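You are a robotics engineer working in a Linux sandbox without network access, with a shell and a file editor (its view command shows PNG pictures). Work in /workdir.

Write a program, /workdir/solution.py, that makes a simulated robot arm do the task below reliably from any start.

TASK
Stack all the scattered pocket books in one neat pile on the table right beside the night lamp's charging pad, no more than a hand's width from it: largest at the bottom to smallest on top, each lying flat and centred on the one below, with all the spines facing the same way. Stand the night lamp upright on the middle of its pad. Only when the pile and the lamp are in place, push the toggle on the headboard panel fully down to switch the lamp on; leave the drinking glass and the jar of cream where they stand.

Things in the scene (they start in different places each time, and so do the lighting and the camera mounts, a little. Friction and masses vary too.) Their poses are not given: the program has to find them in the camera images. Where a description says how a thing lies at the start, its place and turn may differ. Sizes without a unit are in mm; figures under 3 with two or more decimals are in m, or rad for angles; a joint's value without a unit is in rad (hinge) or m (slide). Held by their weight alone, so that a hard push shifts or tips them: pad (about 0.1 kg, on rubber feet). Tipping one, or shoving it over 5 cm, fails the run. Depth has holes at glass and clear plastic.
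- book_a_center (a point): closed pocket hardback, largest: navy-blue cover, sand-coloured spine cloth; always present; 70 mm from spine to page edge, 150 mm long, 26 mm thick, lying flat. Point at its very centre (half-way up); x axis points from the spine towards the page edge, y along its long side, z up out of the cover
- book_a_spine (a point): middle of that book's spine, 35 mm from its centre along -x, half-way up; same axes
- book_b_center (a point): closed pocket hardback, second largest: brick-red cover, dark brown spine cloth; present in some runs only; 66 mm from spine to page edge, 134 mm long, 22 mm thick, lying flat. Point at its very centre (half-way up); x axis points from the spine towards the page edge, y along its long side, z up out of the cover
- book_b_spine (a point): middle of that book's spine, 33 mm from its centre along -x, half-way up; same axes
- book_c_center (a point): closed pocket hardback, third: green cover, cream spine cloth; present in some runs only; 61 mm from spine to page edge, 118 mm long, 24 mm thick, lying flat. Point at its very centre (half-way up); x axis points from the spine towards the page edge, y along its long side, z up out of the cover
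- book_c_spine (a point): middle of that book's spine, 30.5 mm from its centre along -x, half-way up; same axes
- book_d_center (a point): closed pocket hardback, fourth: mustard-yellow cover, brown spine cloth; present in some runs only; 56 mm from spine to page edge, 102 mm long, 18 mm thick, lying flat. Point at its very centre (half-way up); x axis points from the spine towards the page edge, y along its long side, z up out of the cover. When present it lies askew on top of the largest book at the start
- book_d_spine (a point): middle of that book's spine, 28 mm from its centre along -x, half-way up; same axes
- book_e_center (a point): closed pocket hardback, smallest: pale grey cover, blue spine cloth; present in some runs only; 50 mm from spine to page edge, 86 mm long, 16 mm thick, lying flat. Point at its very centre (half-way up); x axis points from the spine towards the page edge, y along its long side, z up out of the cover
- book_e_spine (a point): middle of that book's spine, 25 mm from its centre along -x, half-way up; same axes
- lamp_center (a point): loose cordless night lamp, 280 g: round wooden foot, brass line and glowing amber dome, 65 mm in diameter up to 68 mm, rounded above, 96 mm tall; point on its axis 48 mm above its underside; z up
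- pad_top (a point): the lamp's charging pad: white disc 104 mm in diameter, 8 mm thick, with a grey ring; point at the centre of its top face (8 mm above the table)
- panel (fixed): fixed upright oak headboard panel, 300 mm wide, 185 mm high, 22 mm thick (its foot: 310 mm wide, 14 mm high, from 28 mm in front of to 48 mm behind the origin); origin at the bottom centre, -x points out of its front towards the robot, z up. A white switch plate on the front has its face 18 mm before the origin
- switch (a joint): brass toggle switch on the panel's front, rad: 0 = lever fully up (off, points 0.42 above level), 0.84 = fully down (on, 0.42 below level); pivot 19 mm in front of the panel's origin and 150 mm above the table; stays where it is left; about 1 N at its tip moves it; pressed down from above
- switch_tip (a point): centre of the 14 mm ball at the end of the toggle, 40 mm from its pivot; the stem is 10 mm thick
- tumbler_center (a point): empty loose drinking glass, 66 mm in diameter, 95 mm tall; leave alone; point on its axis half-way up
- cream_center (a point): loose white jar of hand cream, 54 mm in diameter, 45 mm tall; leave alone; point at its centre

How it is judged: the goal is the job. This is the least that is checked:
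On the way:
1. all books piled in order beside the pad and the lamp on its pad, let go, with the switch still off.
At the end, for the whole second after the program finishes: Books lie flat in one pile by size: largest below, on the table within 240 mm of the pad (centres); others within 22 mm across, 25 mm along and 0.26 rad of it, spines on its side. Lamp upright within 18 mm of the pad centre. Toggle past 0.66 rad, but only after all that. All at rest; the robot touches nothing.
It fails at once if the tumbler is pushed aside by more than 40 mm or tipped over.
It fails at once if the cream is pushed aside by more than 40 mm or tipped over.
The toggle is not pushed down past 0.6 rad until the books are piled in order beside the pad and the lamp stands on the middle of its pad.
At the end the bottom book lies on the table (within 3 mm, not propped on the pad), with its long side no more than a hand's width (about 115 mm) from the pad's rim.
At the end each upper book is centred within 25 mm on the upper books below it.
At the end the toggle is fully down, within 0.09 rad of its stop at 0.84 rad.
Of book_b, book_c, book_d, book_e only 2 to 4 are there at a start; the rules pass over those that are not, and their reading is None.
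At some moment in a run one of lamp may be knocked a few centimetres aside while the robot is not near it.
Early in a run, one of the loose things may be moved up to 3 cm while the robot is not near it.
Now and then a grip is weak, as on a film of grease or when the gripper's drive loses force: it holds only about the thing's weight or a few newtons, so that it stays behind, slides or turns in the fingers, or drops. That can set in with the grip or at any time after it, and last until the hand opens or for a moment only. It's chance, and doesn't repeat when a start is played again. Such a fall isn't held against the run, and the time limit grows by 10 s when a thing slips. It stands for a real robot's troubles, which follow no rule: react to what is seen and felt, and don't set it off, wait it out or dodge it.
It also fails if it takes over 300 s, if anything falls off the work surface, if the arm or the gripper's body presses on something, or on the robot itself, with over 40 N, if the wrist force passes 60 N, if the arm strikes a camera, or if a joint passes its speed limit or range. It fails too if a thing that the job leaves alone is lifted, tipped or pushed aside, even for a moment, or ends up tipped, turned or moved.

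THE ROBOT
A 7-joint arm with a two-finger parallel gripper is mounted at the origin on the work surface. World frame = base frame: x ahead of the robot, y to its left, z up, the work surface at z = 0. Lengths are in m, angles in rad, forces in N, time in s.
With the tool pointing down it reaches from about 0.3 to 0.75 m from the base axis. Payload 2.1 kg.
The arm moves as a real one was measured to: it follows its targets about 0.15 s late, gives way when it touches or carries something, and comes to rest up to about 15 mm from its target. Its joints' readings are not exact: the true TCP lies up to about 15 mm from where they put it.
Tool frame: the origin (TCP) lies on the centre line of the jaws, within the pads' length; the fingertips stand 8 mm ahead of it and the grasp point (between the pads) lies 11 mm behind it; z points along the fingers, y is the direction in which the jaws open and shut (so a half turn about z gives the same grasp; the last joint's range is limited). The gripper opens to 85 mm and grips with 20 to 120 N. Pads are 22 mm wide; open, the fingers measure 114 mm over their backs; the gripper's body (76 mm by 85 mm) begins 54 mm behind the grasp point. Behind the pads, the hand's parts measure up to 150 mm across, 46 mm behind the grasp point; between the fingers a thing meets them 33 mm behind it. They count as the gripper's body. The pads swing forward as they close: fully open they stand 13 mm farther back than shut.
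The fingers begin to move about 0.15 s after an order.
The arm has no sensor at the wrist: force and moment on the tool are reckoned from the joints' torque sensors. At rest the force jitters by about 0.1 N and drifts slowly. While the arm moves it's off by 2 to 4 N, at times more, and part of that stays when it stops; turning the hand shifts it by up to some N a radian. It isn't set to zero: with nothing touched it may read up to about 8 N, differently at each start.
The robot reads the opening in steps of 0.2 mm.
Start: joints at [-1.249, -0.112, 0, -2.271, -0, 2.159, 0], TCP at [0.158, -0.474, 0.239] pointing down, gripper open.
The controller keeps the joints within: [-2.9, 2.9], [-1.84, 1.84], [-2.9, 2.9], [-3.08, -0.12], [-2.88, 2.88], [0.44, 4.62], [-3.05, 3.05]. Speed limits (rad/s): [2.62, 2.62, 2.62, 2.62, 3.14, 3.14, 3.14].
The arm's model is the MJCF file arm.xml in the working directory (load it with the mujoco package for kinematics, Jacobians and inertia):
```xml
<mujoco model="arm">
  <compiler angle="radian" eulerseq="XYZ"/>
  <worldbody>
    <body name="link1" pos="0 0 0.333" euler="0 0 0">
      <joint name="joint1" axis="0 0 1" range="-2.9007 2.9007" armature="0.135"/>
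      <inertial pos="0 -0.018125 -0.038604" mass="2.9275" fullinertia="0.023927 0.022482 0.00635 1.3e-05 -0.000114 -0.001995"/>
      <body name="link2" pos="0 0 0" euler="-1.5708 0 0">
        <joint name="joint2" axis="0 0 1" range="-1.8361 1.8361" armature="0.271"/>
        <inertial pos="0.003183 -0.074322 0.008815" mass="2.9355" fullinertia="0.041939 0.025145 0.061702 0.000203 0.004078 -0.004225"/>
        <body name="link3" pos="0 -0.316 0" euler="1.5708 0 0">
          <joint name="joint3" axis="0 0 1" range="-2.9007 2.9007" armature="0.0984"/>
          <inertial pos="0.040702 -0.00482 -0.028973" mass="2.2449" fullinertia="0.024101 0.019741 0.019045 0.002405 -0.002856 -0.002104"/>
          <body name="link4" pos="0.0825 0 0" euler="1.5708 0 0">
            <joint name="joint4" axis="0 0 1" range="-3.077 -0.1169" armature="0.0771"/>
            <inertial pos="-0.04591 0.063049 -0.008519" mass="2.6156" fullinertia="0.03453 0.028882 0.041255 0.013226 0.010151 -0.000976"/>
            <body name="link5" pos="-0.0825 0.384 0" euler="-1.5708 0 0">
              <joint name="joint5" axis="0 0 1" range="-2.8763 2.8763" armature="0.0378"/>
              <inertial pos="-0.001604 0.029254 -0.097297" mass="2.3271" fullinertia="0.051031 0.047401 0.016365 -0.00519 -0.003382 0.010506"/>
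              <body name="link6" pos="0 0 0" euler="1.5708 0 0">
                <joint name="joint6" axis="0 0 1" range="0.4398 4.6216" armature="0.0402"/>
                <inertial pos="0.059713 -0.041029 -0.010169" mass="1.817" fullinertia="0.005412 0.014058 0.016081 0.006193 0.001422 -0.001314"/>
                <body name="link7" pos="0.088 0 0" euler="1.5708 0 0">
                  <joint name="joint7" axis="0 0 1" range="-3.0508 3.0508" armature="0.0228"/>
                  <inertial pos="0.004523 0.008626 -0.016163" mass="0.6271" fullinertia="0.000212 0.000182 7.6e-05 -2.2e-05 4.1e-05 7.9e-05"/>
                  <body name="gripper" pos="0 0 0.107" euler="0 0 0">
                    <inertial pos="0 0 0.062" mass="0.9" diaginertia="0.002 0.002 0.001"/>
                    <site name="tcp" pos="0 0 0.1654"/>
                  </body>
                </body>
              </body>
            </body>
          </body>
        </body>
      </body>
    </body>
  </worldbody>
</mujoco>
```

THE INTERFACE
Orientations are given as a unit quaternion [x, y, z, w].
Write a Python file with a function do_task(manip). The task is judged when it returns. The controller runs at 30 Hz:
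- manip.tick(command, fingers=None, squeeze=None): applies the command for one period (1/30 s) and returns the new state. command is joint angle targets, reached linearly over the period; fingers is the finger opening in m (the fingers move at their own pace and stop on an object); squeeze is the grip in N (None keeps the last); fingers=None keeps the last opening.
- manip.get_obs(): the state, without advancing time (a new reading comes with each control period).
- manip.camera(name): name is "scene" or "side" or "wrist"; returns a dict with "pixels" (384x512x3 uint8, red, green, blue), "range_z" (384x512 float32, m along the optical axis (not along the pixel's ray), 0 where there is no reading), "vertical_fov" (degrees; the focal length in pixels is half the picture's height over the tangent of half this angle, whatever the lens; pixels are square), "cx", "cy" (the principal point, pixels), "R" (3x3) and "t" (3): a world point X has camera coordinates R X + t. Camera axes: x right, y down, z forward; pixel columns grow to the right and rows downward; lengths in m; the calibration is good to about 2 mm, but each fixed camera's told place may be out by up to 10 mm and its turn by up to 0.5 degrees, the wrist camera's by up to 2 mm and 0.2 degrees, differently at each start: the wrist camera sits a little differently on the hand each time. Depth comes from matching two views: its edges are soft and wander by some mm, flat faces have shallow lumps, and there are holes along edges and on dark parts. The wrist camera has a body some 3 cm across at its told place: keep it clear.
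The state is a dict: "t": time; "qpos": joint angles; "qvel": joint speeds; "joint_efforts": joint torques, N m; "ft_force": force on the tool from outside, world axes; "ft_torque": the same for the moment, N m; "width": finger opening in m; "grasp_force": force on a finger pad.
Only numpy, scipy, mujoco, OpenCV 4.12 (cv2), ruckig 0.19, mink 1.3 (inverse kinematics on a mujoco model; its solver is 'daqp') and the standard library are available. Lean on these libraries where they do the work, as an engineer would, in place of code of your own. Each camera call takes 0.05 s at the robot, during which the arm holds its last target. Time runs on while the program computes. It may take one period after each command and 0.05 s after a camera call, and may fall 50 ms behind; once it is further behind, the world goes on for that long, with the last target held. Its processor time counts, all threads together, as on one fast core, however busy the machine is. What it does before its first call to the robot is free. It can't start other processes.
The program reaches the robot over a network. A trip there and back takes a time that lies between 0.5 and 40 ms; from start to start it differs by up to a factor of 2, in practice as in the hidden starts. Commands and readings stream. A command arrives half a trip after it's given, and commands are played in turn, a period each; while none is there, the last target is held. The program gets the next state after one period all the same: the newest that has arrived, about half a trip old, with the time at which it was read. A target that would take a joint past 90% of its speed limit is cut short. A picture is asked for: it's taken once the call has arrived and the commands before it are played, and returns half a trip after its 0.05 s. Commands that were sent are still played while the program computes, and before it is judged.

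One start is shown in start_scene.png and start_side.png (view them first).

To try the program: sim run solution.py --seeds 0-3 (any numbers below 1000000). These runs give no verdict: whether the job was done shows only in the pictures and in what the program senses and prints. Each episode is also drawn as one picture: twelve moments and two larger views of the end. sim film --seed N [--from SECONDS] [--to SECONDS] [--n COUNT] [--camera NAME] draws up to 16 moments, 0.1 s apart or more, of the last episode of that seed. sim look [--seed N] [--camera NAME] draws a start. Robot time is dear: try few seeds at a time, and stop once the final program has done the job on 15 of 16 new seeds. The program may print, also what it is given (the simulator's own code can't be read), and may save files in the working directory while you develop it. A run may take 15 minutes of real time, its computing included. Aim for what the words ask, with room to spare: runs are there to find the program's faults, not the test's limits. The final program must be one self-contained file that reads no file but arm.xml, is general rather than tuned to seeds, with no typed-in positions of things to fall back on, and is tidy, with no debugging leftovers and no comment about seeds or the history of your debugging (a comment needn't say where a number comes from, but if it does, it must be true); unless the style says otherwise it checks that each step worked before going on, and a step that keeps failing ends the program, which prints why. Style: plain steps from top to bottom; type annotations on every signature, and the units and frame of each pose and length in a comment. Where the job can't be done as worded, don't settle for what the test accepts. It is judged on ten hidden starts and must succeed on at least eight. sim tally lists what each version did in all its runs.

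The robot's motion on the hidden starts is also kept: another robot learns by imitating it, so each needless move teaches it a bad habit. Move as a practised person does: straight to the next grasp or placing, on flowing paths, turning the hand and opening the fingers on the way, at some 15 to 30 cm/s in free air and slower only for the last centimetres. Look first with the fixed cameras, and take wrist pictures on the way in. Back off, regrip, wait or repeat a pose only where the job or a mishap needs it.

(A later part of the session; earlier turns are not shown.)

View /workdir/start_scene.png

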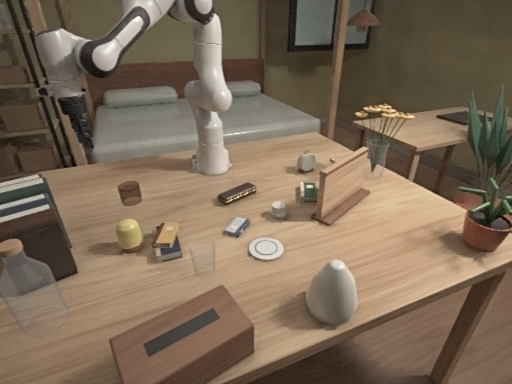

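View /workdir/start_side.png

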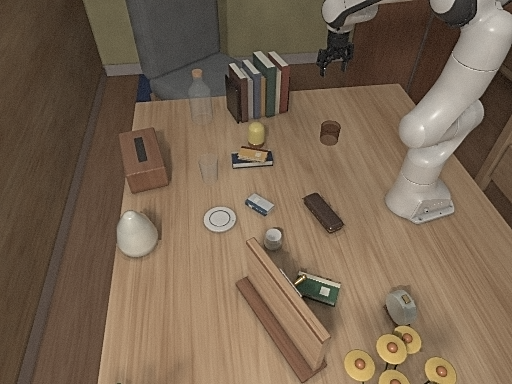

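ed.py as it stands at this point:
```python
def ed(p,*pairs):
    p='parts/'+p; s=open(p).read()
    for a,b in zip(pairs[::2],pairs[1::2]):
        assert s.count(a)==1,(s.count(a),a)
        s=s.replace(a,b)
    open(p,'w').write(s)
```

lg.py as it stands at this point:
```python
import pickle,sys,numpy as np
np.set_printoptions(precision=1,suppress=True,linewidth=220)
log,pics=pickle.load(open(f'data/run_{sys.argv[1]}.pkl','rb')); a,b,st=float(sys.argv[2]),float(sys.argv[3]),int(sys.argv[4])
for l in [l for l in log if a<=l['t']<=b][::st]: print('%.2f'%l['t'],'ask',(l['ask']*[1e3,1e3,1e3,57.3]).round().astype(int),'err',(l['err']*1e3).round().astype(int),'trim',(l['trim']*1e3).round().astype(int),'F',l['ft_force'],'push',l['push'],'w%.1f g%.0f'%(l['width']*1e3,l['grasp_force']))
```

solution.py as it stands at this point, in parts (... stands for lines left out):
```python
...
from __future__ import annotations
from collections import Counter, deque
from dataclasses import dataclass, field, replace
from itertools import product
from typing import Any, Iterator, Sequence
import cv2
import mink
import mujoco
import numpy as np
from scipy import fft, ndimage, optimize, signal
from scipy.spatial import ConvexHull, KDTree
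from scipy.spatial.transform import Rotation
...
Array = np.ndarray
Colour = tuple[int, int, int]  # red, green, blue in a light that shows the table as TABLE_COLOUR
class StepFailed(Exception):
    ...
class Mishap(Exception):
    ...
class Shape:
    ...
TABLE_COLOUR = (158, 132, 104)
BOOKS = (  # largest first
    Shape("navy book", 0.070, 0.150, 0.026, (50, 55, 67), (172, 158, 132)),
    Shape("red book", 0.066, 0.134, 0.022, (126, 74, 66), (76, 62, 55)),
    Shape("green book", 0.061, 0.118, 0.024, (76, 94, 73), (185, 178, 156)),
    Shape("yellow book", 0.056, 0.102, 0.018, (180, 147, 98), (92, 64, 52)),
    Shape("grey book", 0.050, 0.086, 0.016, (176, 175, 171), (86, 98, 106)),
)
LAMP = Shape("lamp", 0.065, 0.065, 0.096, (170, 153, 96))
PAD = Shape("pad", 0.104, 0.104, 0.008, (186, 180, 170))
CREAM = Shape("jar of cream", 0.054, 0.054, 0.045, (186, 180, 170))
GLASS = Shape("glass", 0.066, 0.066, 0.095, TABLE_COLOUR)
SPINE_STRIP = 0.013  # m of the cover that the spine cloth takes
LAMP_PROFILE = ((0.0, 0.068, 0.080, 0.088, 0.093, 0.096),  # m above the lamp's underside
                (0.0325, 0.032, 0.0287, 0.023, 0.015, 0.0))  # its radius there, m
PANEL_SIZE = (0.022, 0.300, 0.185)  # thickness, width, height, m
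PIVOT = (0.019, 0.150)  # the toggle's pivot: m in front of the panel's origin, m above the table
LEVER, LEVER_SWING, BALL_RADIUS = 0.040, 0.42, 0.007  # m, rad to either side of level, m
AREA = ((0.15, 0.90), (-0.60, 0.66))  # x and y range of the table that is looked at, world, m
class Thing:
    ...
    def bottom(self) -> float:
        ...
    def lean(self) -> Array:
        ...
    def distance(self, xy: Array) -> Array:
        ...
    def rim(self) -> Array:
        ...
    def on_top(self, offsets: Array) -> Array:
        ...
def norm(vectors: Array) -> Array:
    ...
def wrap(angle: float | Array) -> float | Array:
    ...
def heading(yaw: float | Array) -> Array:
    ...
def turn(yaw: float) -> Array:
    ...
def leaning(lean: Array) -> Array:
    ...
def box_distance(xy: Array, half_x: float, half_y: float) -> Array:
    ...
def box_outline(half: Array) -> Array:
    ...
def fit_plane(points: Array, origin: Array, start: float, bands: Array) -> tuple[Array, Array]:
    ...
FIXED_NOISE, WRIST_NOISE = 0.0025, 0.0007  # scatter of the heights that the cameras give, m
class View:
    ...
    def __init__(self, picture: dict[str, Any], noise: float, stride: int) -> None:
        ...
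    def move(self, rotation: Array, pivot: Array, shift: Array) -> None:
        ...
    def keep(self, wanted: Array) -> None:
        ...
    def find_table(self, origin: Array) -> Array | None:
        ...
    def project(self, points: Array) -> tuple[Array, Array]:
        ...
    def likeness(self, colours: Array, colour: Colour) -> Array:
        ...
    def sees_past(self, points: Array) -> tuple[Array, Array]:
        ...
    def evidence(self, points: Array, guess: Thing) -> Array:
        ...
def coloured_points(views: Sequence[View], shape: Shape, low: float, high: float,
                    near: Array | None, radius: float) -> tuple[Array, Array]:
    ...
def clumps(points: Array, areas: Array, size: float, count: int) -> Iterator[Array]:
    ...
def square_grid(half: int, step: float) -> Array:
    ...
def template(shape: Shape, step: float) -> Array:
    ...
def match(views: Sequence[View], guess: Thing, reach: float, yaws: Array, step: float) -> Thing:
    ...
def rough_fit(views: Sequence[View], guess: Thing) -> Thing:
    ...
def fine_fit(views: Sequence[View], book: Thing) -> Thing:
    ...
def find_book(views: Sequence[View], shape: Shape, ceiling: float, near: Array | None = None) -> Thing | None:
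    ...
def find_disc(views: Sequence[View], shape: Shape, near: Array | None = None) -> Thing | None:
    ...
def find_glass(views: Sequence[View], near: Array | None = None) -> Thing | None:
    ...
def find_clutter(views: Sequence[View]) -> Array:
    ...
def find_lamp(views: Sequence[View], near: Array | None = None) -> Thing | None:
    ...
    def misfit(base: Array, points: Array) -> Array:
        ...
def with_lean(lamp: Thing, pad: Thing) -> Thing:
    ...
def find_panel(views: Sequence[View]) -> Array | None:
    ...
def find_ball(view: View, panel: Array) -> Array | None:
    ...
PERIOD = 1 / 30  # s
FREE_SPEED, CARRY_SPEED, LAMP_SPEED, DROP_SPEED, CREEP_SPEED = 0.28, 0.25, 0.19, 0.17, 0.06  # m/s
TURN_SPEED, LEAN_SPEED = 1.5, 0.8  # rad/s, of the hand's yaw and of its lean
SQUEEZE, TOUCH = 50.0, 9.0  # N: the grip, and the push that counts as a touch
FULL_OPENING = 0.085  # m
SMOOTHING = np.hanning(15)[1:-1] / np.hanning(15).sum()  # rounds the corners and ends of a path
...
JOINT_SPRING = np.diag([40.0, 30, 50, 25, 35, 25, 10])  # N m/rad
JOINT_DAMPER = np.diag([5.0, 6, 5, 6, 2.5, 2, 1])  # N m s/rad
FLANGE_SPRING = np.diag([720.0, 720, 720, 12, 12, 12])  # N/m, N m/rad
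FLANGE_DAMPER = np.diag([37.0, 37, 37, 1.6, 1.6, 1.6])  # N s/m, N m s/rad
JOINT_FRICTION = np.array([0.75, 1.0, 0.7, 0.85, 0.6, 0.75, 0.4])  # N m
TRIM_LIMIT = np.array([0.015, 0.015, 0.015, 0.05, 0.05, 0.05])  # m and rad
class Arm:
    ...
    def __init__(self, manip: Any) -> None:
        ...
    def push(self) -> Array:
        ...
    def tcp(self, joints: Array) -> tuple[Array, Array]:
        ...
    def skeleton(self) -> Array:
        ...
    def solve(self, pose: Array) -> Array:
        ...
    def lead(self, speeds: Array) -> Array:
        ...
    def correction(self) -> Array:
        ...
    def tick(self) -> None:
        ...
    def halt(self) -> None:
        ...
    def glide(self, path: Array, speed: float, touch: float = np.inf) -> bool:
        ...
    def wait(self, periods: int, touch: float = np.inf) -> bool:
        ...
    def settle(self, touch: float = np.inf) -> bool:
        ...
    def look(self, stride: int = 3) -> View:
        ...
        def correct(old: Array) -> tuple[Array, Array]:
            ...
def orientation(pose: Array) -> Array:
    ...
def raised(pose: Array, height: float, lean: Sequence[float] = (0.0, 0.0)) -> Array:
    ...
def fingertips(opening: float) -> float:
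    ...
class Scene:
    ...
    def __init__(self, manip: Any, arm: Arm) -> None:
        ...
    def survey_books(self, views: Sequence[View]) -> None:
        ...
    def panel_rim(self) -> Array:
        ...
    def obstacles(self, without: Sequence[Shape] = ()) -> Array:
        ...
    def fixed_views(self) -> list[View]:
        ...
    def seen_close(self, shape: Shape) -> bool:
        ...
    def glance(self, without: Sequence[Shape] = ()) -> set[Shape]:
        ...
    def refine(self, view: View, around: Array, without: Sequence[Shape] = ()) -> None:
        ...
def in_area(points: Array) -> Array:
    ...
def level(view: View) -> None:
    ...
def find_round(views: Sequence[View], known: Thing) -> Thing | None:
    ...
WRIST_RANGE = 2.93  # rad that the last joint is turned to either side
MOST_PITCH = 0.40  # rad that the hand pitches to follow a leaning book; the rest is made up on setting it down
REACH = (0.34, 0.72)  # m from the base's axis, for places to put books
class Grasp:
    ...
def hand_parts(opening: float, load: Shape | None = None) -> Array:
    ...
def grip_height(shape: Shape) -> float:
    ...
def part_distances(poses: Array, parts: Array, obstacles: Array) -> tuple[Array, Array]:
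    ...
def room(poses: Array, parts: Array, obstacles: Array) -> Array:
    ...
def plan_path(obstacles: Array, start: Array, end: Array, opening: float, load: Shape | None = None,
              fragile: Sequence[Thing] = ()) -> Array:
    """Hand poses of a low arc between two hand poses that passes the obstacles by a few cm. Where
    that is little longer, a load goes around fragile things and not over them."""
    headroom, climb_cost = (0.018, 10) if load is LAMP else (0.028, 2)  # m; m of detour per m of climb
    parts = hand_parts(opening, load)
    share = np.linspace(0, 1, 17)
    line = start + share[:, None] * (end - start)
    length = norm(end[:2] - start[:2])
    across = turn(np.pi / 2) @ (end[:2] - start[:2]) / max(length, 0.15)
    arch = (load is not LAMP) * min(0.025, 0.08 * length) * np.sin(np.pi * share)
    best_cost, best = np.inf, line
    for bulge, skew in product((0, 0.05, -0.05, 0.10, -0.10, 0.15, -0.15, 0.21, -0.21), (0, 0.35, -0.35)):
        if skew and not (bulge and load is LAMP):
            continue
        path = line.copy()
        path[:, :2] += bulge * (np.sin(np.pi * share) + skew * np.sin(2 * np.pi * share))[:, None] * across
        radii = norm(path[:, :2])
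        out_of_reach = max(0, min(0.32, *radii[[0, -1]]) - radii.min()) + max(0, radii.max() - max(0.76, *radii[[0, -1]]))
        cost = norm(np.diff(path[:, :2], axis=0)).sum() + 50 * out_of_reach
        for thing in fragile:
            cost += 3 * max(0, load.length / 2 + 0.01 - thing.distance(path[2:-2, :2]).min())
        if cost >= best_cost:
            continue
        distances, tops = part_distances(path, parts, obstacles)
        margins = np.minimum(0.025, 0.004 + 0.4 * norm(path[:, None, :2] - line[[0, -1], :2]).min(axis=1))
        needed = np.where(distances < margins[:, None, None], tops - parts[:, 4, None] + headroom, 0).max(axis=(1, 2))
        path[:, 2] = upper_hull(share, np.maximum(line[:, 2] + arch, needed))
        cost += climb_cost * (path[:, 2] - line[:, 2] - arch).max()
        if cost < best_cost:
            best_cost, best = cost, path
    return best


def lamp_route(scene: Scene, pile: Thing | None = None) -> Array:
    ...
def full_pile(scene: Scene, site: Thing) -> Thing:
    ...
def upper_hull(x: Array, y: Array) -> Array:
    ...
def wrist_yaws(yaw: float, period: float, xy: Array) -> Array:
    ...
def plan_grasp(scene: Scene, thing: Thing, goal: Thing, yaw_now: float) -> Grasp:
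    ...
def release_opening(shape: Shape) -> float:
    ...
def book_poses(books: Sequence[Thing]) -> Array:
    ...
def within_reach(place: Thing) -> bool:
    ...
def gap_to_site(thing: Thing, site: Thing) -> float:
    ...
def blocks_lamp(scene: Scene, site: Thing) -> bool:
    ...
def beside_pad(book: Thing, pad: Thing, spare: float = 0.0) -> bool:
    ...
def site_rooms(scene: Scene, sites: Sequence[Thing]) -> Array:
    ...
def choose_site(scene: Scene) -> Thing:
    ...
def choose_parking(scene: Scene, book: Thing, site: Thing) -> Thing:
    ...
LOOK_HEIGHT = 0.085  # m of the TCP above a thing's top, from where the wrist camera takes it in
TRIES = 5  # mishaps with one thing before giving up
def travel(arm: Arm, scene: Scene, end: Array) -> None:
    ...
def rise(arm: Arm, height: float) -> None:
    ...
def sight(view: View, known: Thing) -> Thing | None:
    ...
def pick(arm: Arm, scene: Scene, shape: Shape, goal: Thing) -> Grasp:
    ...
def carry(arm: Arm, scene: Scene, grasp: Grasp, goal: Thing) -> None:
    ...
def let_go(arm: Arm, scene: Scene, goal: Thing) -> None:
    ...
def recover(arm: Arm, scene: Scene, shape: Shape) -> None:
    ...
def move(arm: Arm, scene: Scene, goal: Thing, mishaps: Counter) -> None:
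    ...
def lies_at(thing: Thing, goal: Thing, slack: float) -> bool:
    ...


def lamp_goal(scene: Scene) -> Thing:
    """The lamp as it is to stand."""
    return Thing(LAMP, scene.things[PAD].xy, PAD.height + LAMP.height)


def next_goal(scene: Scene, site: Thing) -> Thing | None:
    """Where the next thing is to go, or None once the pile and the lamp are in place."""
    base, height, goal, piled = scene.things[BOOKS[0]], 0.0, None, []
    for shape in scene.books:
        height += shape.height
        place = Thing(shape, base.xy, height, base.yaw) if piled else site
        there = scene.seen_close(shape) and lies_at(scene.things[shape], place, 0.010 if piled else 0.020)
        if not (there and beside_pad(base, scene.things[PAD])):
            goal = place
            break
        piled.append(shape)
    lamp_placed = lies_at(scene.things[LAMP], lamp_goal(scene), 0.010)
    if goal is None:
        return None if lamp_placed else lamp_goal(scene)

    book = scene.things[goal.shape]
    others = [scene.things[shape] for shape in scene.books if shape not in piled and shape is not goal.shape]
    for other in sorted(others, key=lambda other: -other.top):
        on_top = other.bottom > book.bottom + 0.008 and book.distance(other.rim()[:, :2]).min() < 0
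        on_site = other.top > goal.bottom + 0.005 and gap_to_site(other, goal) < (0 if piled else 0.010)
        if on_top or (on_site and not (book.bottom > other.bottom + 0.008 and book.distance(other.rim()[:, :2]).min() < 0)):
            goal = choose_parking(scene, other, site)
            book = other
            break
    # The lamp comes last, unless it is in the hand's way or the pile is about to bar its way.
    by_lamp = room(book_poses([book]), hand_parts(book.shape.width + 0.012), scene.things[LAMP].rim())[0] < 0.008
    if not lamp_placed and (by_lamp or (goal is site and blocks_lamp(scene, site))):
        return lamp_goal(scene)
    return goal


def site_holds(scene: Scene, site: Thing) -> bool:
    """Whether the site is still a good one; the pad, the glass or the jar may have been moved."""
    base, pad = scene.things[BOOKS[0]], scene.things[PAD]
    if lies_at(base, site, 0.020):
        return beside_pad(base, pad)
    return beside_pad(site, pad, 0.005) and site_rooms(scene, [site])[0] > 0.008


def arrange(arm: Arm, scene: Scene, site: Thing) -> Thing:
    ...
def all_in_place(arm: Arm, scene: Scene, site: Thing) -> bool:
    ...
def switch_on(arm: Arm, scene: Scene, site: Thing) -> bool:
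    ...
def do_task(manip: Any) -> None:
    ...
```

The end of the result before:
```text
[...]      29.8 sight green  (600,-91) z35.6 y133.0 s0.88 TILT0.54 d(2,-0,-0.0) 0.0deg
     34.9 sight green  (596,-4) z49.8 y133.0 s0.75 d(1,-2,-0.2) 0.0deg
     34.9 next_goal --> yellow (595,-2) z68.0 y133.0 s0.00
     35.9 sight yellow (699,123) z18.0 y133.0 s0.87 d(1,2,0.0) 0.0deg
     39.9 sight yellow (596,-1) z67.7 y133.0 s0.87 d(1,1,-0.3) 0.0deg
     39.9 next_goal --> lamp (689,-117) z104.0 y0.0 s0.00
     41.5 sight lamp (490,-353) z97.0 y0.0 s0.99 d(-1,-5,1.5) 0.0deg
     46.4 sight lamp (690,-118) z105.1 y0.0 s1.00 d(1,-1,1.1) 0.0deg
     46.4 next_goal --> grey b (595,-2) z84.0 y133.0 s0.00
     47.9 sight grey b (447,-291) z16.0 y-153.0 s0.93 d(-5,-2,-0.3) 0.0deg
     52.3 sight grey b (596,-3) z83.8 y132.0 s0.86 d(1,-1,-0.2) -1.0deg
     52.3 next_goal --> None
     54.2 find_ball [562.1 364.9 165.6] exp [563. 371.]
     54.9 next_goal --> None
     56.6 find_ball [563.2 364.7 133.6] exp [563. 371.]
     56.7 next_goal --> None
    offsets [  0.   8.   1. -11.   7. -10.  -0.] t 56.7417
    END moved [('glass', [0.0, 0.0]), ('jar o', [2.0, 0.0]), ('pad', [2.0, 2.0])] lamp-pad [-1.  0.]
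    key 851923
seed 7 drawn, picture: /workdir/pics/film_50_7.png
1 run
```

```bash
cd /workdir; export OPENBLAS_NUM_THREADS=1; python - <<'E'
from ed import ed
s=open('parts/5_task.py').read()
a=s.index("def next_goal("); b=s.index("def site_holds(")
s=s[:a]+'''def rests_on(upper: Thing, lower: Thing) -> bool:
    """Whether one thing lies on another, at least in part."""
    return upper.bottom > lower.bottom + 0.003 and lower.distance(upper.rim()[:, :2]).min() < 0


def next_goal(scene: Scene, site: Thing) -> Thing | None:
    """Where the next thing is to go, or None once the pile and the lamp are in place."""
    base, pad = scene.things[BOOKS[0]], scene.things[PAD]
    lamp_placed = lies_at(scene.things[LAMP], lamp_goal(scene), 0.010)

    # The largest book that is not in the pile yet.
    height = 0.0
    for level, shape in enumerate(scene.books):
        height += shape.height
        goal, slack = (Thing(shape, base.xy, height, base.yaw), 0.010) if level else (site, 0.020)
        if not (scene.seen_close(shape) and lies_at(scene.things[shape], goal, slack) and beside_pad(base, pad)):
            break
    else:
        return None if lamp_placed else lamp_goal(scene)

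    # A smaller one that lies on it, on the pad or where it is to go has to be put aside first.
    book = scene.things[shape]
    for other in sorted((scene.things[later] for later in scene.books[level + 1:]), key=lambda other: -other.top):
        on_site = other.top > goal.bottom + 0.005 and gap_to_site(other, goal) < (0.0 if level else 0.010)
        if rests_on(other, book) or ((on_site or rests_on(other, pad)) and not rests_on(book, other)):
            book, goal = other, choose_parking(scene, other, site)
            break

    # The lamp comes last, unless it is in the hand's way or the pile is about to bar its way.
    by_lamp = room(book_poses([book]), hand_parts(book.shape.width + 0.012), scene.things[LAMP].rim())[0] < 0.008
    if not lamp_placed and not rests_on(book, pad) and (by_lamp or (goal is site and blocks_lamp(scene, site))):
        return lamp_goal(scene)
    return goal


'''+s[b:]
s=s.replace("for level, shape in enumerate","for tier, shape in enumerate").replace("if level else","if tier else").replace("[level + 1:]","[tier + 1:]")
open('parts/5_task.py','w').write(s)
ed('4_world.py','''    for bulge, skew in product((0, 0.05, -0.05, 0.10, -0.10, 0.15, -0.15, 0.21, -0.21), (0, 0.35, -0.35)):
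        if skew and not (bulge and load is LAMP):
            continue
''','''    sizes, skews = (np.arange(0.04, 0.23, 0.02), (0, 0.35, -0.35)) if load is LAMP else ((0.05, 0.10, 0.15, 0.21), (0,))
    for bulge, skew in [(0, 0), *((size * side, skew) for size, side, skew in product(sizes, (1, -1), skews))]:
''',"np.minimum(0.025, 0.004","np.minimum(0.022, 0.004","max(0.76, *radii","max(0.77, *radii")
E
cat parts/*.py > solution.py; python tp.py 0 36 | cut -d'|' -f2 | nl -v0| grep -E "lam.*'.*'.*\]|lam r[0-9]* o0 z1[3-9]"
cat > sp.py <<'E'
import pickle,sys,numpy as np,cv2,mujoco
log,_=pickle.load(open(f'data/run_{sys.argv[1]}.pkl','rb')); m=mujoco.MjModel.from_xml_path('arm.xml'); d=mujoco.MjData(m); P=[]
for l in log: d.qpos[:]=l['qpos']; mujoco.mj_kinematics(m,d); P.append(d.site_xpos[0].copy())
P=np.array(P); t=np.array([l['t'] for l in log]); k=np.r_[True,np.diff(t)>.01]; P=P[k]; t=t[k]; w=np.array([l['width'] for l in log])[k]; v=np.linalg.norm(np.diff(P,axis=0),axis=1)/np.diff(t)
im=np.full((900,1800,3),255,np.uint8)
for r in range(3):
    f=lambda tt,y:np.c_[(tt-16*r)*112,300*r+290-y*700].astype(np.int32)
    for y in (0,.15,.3): cv2.polylines(im,[f(np.array([0,99]),np.array([y,y]))],False,(200,200,200))
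    cv2.polylines(im,[f(t[1:],v)],False,(0,0,255),2); cv2.polylines(im,[f(t,P[:,2])],False,(255,0,0)); cv2.polylines(im,[f(t,w)],False,(0,150,0))
cv2.imwrite('m.png',im)
E
python sp.py 147382
```

View /workdir/m.png

```text
    14	 0.43 0.05 0.03 0.032 ['yel r15 o5 z70', 'nav r2 o45 z56', 'lam r60 o0 z95', 'red r40 o0 z77', 'yel r43 o0 z91']
    26	 0.59 0.08 0.04 0.065 ['yel r43 o0 z68', 'red r16 o0 z52', 'gre r57 o0 z48', 'lam r60 o0 z91', 'nav r16 o15 z66', 'red r39 o0 z69', 'gre r41 o0 z92', 'yel r56 o0 z115', 'gre r36 o0 z134']
    28	 0.47 0.10 0.03 0.086 ['yel r28 o0 z68', 'gre r14 o5 z54', 'red r22 o0 z46', 'lam r33 o0 z99', 'nav r38 o0 z76', 'red r39 o0 z70', 'gre r24 o0 z91', 'yel r38 o0 z115', 'gre r51 o0 z134']
    32	 0.44 0.07 0.04 0.069 ['yel r55 o0 z70', 'lam r35 o0 z99', 'nav r38 o0 z52', 'red r40 o0 z81', 'yel r43 o0 z91', 'gre r54 o0 z110']
```

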